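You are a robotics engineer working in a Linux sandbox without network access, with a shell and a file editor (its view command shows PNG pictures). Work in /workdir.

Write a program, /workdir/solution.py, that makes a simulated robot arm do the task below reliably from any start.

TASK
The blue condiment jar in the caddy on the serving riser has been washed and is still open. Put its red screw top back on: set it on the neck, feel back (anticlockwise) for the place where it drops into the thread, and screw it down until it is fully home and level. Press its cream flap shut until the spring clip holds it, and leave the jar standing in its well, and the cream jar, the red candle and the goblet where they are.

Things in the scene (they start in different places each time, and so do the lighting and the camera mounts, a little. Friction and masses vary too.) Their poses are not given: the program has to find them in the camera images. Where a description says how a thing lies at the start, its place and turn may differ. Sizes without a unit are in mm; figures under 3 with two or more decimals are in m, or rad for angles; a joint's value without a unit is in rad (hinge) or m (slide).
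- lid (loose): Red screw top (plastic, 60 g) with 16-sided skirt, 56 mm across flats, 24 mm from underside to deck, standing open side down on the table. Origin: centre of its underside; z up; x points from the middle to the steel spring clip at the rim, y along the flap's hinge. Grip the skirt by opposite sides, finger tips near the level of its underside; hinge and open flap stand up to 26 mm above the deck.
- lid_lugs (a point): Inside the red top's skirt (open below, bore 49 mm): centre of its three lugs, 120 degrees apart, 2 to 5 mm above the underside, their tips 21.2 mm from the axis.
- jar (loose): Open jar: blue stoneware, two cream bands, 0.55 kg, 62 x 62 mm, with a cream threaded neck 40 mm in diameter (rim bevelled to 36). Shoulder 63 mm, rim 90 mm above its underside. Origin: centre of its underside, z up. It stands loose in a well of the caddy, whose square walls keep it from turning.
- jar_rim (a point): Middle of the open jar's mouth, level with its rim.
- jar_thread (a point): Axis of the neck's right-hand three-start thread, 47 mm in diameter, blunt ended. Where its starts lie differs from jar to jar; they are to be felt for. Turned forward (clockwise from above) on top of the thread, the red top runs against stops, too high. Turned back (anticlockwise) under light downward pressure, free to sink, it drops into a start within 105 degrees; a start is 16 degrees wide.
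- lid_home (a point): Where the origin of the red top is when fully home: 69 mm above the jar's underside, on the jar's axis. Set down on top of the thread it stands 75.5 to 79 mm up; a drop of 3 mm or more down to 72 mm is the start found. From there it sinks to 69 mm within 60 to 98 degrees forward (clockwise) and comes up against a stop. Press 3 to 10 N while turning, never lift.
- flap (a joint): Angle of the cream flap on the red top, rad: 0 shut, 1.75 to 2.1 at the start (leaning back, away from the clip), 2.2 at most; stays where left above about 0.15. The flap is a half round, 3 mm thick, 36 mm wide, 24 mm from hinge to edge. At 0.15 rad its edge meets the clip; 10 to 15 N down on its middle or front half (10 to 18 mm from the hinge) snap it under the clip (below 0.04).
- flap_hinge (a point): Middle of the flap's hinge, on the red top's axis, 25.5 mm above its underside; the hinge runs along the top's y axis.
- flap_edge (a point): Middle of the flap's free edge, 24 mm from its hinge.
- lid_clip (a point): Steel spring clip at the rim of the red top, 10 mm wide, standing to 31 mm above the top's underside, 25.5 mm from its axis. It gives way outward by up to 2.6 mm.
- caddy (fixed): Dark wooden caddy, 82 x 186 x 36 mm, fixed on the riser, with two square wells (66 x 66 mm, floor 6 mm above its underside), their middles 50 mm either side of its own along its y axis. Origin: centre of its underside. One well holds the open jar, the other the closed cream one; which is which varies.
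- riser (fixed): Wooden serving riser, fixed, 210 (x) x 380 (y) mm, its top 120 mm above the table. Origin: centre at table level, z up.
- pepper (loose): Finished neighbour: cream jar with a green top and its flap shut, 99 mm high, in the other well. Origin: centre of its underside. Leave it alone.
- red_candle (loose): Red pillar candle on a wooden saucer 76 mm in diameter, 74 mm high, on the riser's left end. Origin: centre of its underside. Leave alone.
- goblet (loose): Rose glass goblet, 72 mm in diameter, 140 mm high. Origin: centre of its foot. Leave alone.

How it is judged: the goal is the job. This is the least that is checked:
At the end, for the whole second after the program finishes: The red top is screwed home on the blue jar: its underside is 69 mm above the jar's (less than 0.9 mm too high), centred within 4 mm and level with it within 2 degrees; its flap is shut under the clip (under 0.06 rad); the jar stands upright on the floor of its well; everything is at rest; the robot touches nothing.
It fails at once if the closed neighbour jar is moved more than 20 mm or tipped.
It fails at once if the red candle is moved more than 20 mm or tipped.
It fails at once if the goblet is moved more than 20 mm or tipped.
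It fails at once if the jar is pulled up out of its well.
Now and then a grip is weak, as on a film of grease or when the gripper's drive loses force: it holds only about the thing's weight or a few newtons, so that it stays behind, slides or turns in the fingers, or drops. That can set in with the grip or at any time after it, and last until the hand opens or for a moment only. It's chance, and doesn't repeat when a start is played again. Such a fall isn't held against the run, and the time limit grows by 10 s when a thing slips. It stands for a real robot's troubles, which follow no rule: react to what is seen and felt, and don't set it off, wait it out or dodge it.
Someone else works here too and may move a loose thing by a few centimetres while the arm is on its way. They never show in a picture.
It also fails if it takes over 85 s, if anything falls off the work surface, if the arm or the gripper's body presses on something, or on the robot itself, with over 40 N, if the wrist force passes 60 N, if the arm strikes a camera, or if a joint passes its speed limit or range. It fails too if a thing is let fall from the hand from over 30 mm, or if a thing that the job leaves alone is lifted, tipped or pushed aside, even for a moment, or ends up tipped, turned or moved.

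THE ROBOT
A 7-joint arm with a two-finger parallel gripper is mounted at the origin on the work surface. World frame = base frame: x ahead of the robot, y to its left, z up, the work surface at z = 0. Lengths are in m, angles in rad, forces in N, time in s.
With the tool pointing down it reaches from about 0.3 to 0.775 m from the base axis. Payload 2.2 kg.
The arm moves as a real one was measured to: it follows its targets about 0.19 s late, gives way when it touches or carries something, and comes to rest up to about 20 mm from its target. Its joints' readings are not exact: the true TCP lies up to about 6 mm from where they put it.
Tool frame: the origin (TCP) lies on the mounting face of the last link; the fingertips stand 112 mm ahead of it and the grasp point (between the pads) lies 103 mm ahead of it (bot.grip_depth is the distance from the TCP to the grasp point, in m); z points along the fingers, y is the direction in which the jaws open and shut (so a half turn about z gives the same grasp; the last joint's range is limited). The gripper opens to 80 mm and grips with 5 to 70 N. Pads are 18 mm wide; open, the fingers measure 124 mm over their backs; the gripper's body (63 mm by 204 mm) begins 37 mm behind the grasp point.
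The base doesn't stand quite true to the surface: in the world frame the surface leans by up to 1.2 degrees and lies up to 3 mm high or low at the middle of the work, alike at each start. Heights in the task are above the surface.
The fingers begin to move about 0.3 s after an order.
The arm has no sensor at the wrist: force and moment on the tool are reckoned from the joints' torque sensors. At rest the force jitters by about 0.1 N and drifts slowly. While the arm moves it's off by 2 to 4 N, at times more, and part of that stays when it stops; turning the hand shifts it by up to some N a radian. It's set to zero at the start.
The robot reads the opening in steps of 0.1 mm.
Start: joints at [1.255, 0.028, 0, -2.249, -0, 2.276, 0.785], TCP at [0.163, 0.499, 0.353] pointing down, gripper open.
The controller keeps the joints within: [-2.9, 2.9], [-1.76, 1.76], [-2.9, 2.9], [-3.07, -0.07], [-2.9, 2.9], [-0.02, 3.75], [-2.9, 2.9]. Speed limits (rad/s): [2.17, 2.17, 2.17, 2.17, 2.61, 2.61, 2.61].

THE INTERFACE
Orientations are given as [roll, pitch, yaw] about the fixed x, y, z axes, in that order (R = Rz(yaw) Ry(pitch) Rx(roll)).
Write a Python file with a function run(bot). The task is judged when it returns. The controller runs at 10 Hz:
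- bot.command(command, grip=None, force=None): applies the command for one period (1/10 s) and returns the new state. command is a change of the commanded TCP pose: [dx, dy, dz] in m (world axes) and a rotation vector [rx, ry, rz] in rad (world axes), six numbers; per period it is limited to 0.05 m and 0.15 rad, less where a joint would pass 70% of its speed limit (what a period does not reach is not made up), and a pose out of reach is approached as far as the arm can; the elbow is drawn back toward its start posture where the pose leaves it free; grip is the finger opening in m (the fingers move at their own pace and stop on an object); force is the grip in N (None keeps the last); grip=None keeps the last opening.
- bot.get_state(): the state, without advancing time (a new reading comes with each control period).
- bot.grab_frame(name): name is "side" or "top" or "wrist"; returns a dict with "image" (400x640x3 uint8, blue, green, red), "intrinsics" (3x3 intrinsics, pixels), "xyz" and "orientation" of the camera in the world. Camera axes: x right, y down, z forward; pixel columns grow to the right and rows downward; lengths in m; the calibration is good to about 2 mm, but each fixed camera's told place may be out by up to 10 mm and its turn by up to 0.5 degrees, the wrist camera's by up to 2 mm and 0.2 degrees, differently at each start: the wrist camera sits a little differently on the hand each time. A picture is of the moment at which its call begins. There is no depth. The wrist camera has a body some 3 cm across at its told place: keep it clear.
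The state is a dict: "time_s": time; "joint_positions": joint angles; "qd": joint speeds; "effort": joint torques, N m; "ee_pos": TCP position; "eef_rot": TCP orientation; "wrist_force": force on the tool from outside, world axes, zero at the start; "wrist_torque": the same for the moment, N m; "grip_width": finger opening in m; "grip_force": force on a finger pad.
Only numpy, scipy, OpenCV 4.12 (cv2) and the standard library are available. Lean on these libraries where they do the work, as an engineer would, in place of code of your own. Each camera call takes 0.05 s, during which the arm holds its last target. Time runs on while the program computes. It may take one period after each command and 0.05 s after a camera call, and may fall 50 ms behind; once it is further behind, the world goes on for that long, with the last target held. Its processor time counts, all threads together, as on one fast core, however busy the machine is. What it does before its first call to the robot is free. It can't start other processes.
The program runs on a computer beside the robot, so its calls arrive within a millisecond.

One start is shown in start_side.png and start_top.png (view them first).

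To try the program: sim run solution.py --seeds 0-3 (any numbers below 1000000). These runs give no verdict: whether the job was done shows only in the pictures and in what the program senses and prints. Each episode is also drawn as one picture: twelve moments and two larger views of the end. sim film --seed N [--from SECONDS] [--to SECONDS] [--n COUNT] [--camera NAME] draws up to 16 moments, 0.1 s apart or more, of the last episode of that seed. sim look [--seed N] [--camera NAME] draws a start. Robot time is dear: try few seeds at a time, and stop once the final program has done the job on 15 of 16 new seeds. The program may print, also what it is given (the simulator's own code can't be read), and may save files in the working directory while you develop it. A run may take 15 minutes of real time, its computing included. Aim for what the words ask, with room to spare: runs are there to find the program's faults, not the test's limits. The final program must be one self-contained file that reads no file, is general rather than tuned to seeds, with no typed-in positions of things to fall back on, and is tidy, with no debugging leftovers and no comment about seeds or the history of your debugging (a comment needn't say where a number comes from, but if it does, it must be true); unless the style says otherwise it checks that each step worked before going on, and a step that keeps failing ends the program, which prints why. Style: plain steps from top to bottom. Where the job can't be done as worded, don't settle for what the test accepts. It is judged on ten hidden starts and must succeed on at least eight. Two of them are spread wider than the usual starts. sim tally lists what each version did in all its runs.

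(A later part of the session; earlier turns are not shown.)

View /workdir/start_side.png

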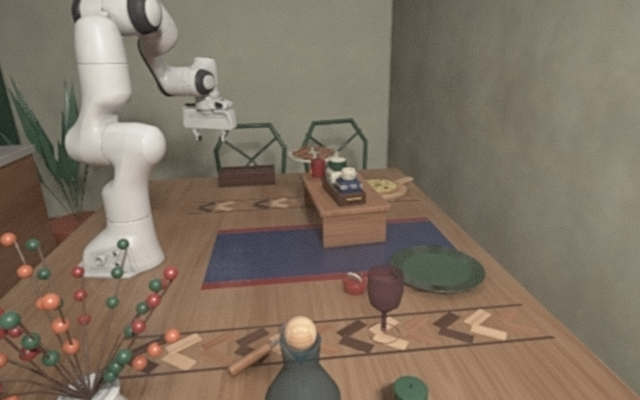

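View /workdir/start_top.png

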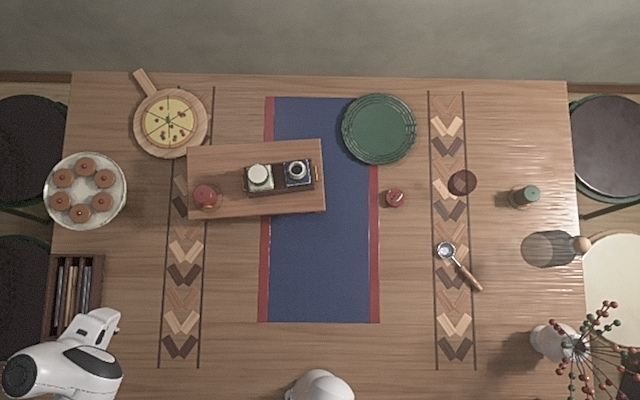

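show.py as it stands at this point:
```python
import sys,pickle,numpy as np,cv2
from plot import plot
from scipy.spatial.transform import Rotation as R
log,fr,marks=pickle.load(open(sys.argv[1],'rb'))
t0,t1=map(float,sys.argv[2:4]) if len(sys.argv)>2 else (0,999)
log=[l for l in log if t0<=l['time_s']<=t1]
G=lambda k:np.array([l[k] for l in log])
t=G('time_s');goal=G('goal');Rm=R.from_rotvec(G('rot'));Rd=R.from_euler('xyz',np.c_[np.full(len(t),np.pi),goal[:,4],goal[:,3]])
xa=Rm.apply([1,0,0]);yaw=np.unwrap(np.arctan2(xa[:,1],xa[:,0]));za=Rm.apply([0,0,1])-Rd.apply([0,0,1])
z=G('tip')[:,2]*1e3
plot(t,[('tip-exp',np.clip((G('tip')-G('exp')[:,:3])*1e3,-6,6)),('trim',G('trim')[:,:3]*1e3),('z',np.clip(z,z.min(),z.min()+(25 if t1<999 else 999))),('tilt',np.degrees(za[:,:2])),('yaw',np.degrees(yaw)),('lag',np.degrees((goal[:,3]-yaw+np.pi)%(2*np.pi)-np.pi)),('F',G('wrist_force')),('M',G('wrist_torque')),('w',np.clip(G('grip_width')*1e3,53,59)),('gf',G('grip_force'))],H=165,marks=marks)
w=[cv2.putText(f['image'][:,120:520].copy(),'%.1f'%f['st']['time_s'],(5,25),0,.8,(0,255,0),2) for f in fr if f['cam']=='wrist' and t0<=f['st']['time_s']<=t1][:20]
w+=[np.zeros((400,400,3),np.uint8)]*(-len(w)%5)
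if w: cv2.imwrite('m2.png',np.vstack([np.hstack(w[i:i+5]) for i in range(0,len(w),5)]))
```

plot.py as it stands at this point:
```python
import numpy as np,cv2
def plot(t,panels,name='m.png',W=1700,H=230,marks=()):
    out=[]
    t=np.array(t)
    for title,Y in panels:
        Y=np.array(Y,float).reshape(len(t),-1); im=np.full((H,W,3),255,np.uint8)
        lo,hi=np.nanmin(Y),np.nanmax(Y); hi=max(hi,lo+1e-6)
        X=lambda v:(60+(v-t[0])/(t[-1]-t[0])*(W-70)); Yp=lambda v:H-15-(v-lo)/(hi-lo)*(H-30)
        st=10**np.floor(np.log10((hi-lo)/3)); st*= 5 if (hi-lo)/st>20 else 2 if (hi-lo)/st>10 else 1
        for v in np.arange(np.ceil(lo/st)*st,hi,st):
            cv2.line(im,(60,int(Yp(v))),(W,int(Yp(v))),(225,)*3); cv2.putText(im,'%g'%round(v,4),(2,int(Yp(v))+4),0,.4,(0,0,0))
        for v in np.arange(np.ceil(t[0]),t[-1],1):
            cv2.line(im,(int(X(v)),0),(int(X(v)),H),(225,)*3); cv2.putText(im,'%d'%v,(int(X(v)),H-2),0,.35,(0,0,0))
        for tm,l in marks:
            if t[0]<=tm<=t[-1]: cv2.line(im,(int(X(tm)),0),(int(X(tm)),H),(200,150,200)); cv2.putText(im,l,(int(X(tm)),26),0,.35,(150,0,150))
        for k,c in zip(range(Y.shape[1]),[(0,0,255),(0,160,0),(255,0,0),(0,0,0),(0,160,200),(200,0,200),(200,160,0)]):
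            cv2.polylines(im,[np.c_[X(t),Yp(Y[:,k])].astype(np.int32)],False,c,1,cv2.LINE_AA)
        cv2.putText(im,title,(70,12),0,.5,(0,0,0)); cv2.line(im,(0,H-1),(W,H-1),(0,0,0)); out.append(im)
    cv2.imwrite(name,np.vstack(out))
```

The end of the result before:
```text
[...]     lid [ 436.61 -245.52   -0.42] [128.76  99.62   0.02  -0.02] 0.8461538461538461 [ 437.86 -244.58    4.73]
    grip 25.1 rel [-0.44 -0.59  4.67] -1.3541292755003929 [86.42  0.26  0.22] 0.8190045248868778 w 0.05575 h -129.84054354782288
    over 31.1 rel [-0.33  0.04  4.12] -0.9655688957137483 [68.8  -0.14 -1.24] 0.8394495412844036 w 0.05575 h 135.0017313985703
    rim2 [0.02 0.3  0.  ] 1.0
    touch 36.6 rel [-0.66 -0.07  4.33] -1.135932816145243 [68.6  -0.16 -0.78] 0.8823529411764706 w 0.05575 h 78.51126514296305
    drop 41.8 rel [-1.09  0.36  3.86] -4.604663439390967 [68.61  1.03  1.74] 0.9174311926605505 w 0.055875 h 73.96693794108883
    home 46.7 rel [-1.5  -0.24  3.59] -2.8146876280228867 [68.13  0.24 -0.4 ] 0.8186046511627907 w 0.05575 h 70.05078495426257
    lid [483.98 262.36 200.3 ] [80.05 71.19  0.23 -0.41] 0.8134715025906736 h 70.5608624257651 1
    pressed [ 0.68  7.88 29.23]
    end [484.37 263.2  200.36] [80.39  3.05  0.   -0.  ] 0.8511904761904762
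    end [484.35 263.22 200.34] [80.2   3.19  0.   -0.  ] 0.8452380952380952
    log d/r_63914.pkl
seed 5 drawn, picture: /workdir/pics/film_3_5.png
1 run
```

```bash
cd /workdir; python3 show.py d/r_63914.pkl; cp m.png m3.png; cp m2.png m4.png; python3 show.py d/r_63914.pkl 32 64
```

View /workdir/m3.png

View /workdir/m.png

View /workdir/m4.png

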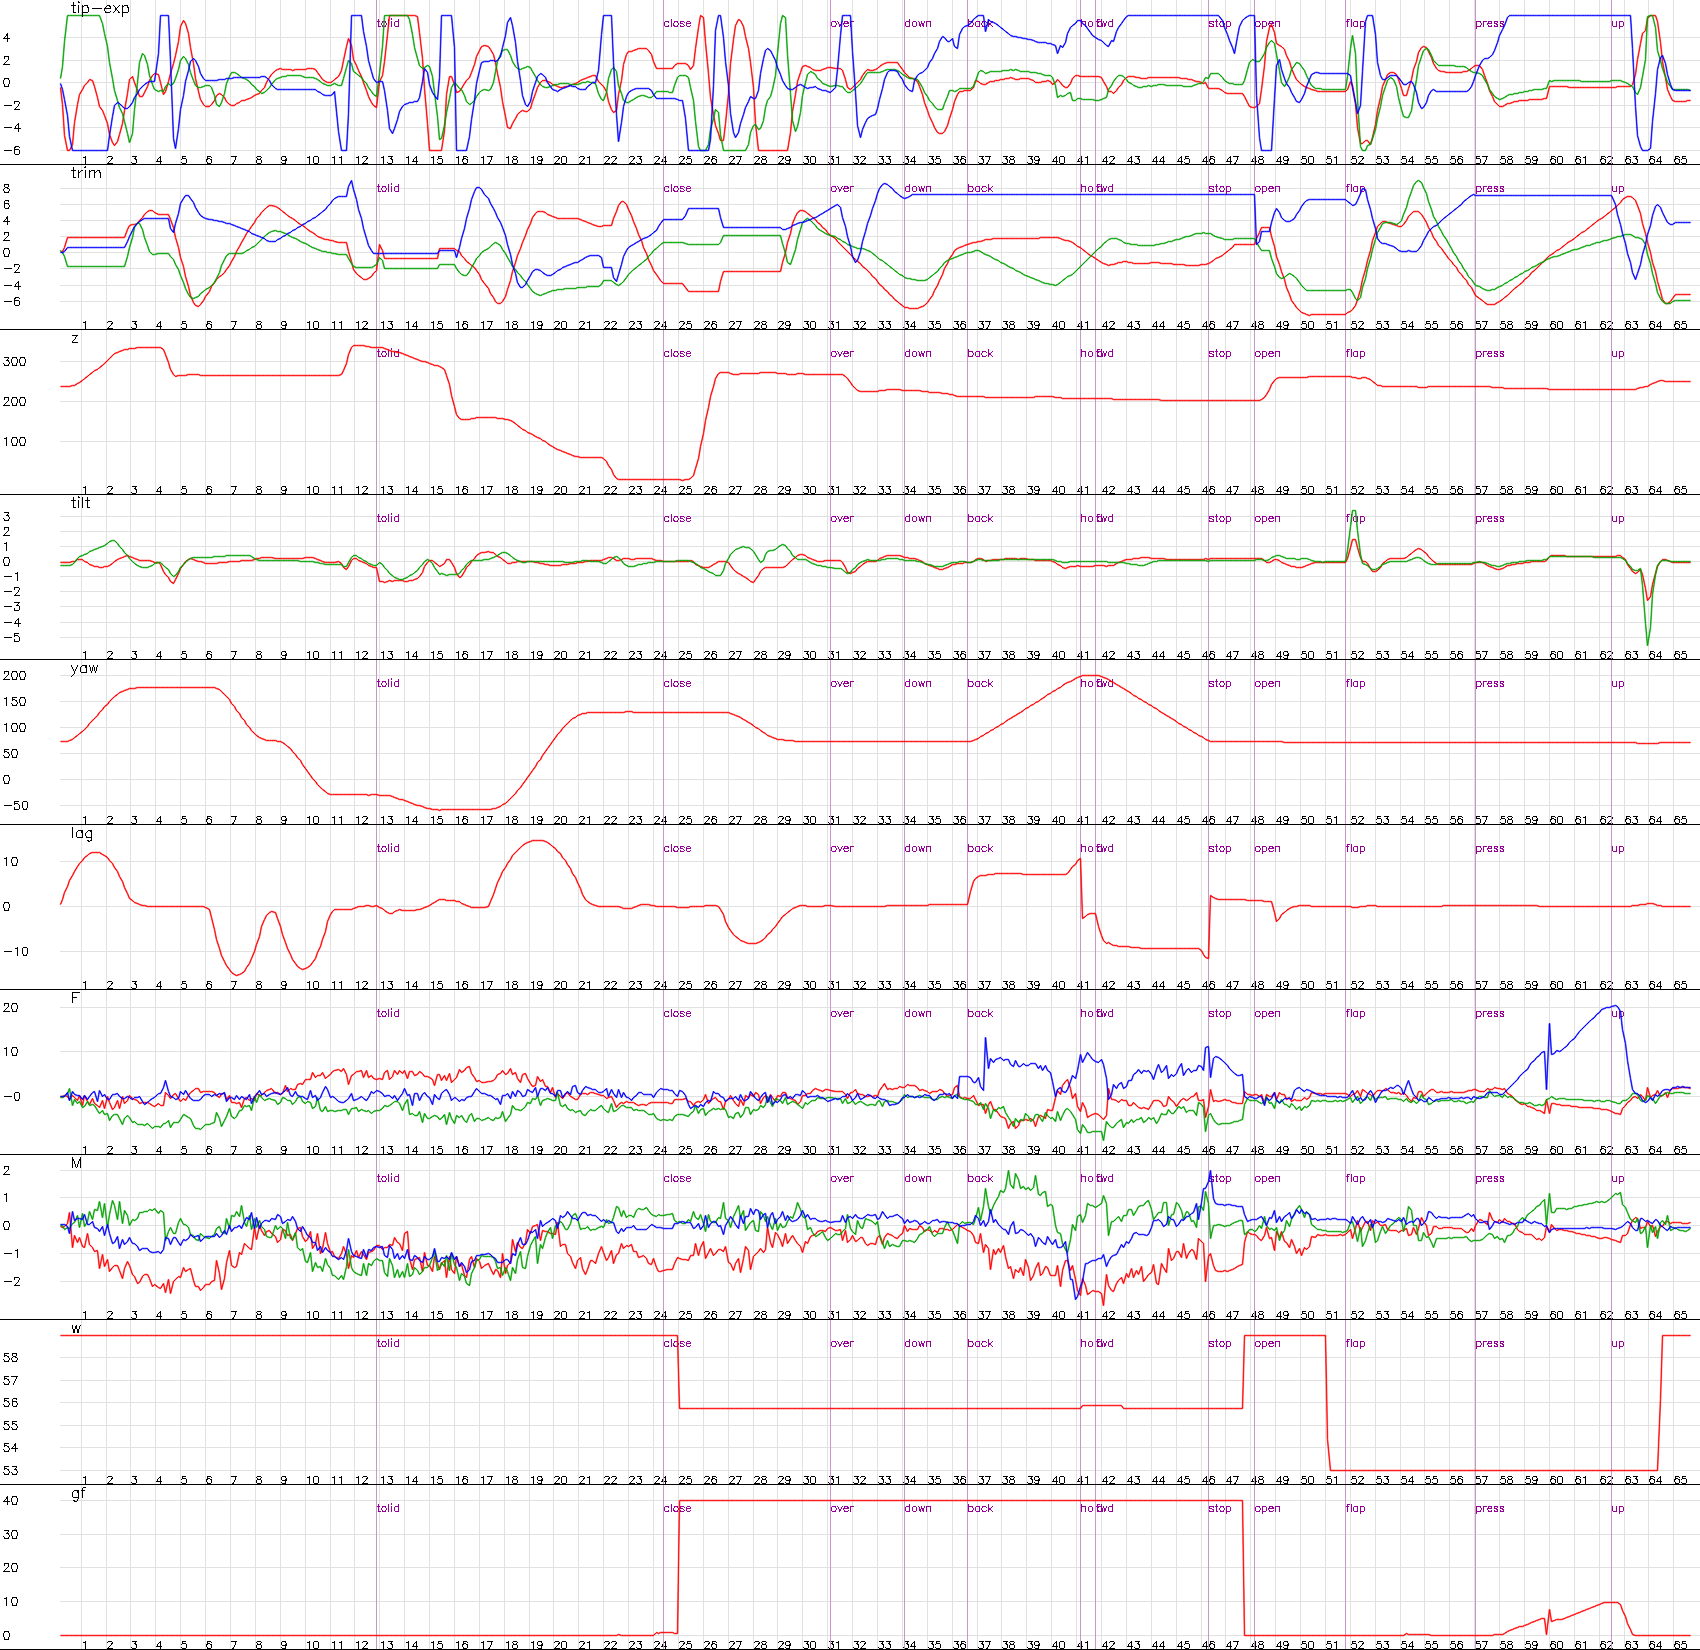

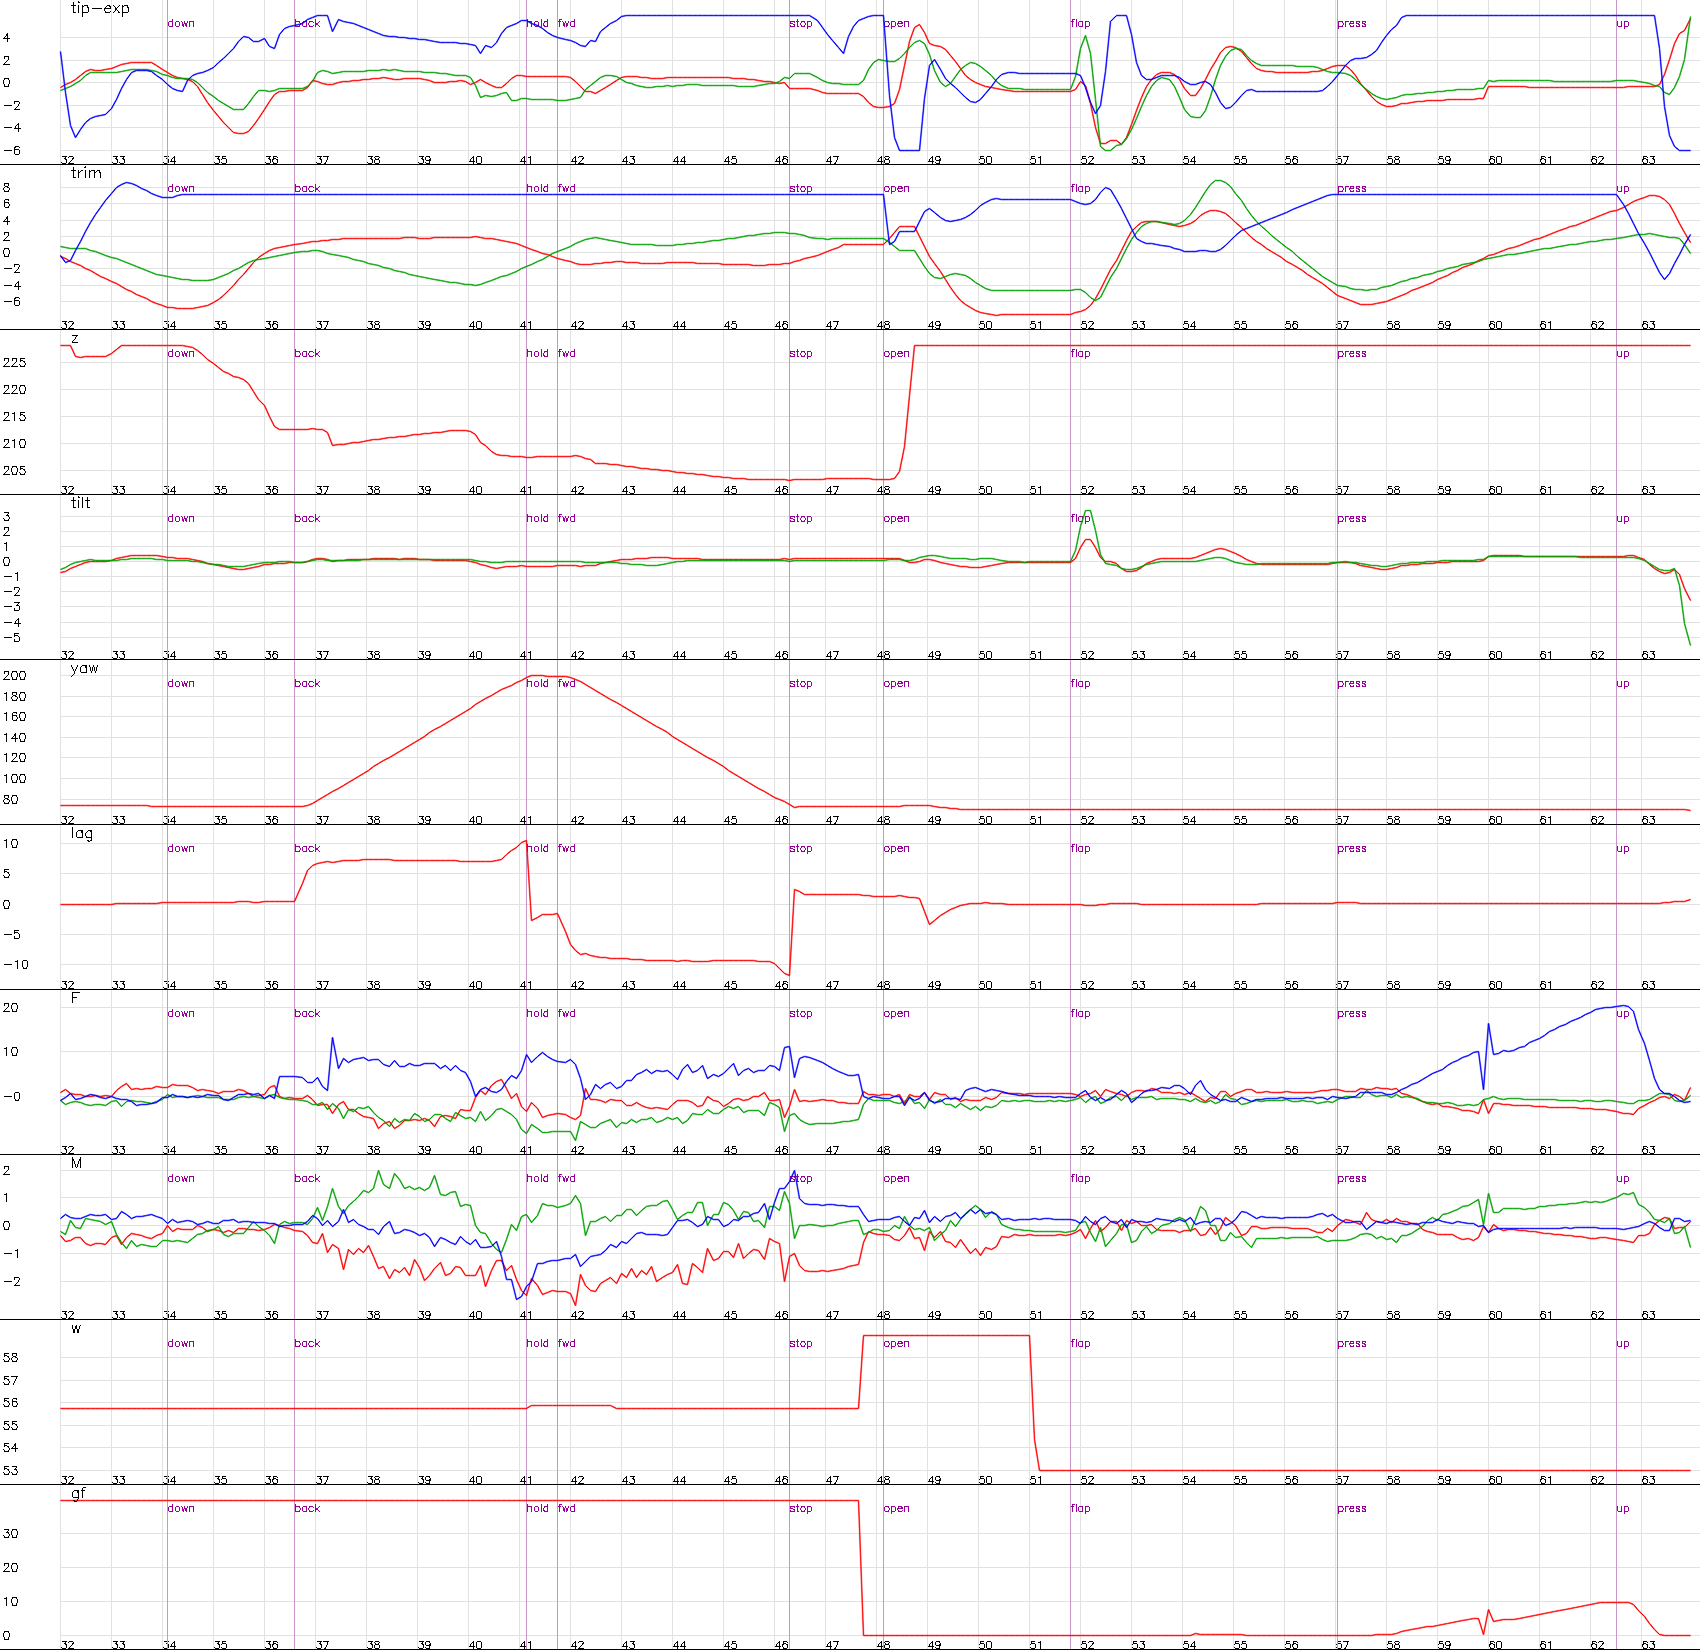

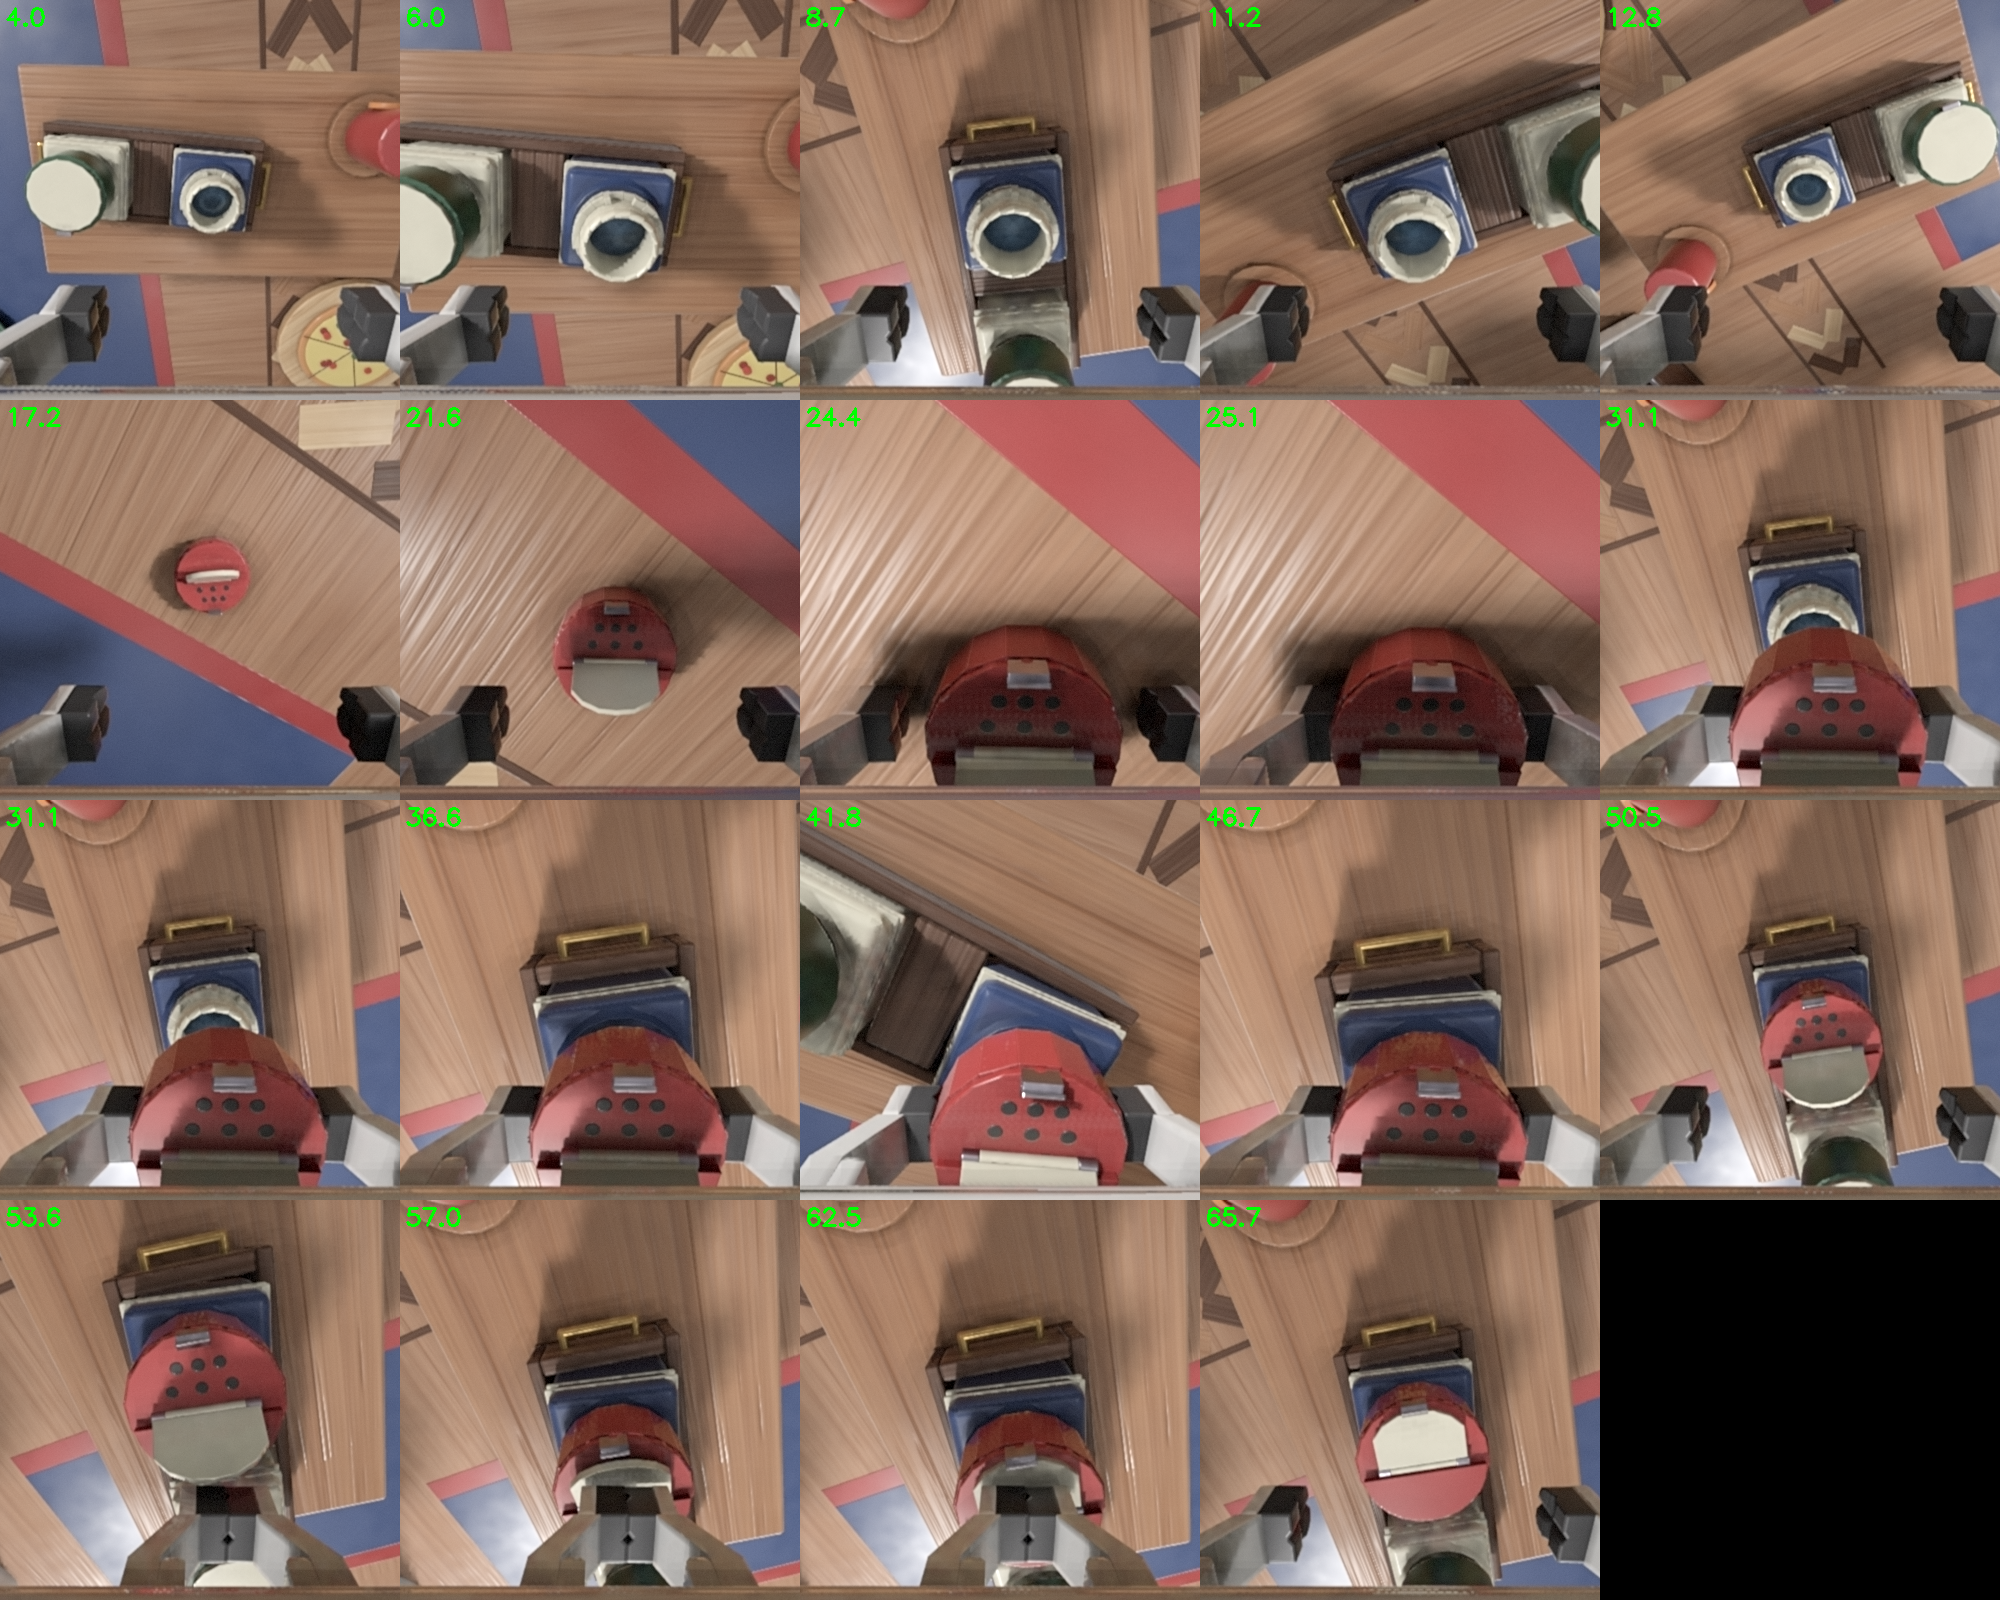

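```bash
cd /workdir; which gcc cc g++ clang; cat > model.py <<'E'
import numpy as np
from scipy.spatial.transform import Rotation as R
DH=[(0,.333,0),(0,0,-np.pi/2),(0,.316,np.pi/2),(.0825,0,np.pi/2),(-.0825,.384,-np.pi/2),(0,0,np.pi/2),(.088,0,np.pi/2)]
MASS=[4.97,.647,3.23,3.59,1.23,1.67,.735+.9]
COM=[(.004,.002,-.048),(-.003,-.029,.003),(.028,.039,-.067),(-.053,.104,.027),(-.012,.041,-.038),(.06,-.014,-.01),(.005,0,.11)]
INE=[.01,.015,.03,.025,.025,.004,.006]
Q0=np.array([1.255,.028,0,-2.249,0,2.276,.785])
def frames(q):
    T=np.eye(4);out=[]
    for (a,d,al),t in zip(DH,q):
        c,s,ca,sa=np.cos(t),np.sin(t),np.cos(al),np.sin(al)
        T=T@np.array([[c,-s,0,a],[s*ca,c*ca,-sa,-d*sa],[s*sa,c*sa,ca,d*ca],[0,0,0,1]]);out.append(T)
    return np.array(out)
RZ=R.from_rotvec([0,0,-np.pi/4]).as_matrix()
def fkj(q,F=None):
    F=frames(q) if F is None else F
    p=F[-1,:3,3]+.107*F[-1,:3,2]; z=F[:,:3,2]
    return p,F[-1,:3,:3]@RZ,np.vstack([np.cross(z,p-F[:,:3,3]).T,z.T])
def mass(F):
    M=np.zeros((7,7)); z=F[:,:3,2]
    for i in range(7):
        c=F[i,:3,:3]@COM[i]+F[i,:3,3]; Jv=np.cross(z,c-F[:,:3,3]).T.copy(); Jw=z.T.copy(); Jv[:,i+1:]=0;Jw[:,i+1:]=0
        M+=MASS[i]*Jv.T@Jv+INE[i]*Jw.T@Jw
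    return M
def ik(qd,p,Rm,null=.03):
    J=fkj(qd)[2]; qd=qd+null*(np.eye(7)-np.linalg.pinv(J)@J)@((Q0-qd)*[0,0,1,0,0,0,0])*2
    for _ in range(3):
        p0,R0,J=fkj(qd); qd=qd+np.linalg.pinv(J)@np.r_[p-p0,R.from_matrix(Rm@R0.T).as_rotvec()]
    return qd
KQ=np.array([40,30,50,25,35,25,10.]);KX=np.array([400,400,400,15,15,15.]);DQ=np.array([4,6,5,5,3,2,1.]);DX=np.array([37,37,37,2,2,2.])
E
cat > id1.py <<'E'
from model import *
import pickle,cv2
from plot import plot
np.set_printoptions(precision=3,suppress=True,linewidth=200)
log,fr,_=pickle.load(open('d/r_63914.pkl','rb'))
s0=fr[0]['st']; p,Rm,_=fkj(s0['joint_positions']); print(p-s0['ee_pos'],R.from_matrix(Rm).as_euler('xyz')-s0['eef_rot'])
qd=s0['joint_positions'].copy(); QD=[];TAU=[]
for l in log:
    p=p+l['c'][:3]; Rm=R.from_rotvec(l['c'][3:]).as_matrix()@Rm; qd=ik(qd,p,Rm); QD.append(qd)
    J=fkj(l['joint_positions'])[2]; K=np.diag(KQ)+J.T@np.diag(KX)@J; TAU.append(K@(qd-l['joint_positions']))
QD=np.array(QD);TAU=np.array(TAU); G=lambda k:np.array([l[k] for l in log]); q=G('joint_positions'); v=G('qd')
plot(G('time_s'),[('q3',np.c_[QD[:,2],q[:,2]])]+[('tau%d, v*100'%(i+1),np.c_[TAU[:,i].clip(-4,4),(v[:,i]*100).clip(-1,1)]) for i in range(7)],H=200)
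E
python3 id1.py
```

View /workdir/m.png

```text
[ 0. -0.  0.] [ 0. -0.  0.]
which: no gcc in (/usr/local/sbin:/usr/local/bin:/usr/sbin:/usr/bin:/sbin:/bin)
which: no cc in (/usr/local/sbin:/usr/local/bin:/usr/sbin:/usr/bin:/sbin:/bin)
which: no g++ in (/usr/local/sbin:/usr/local/bin:/usr/sbin:/usr/bin:/sbin:/bin)
which: no clang in (/usr/local/sbin:/usr/local/bin:/usr/sbin:/usr/bin:/sbin:/bin)
```

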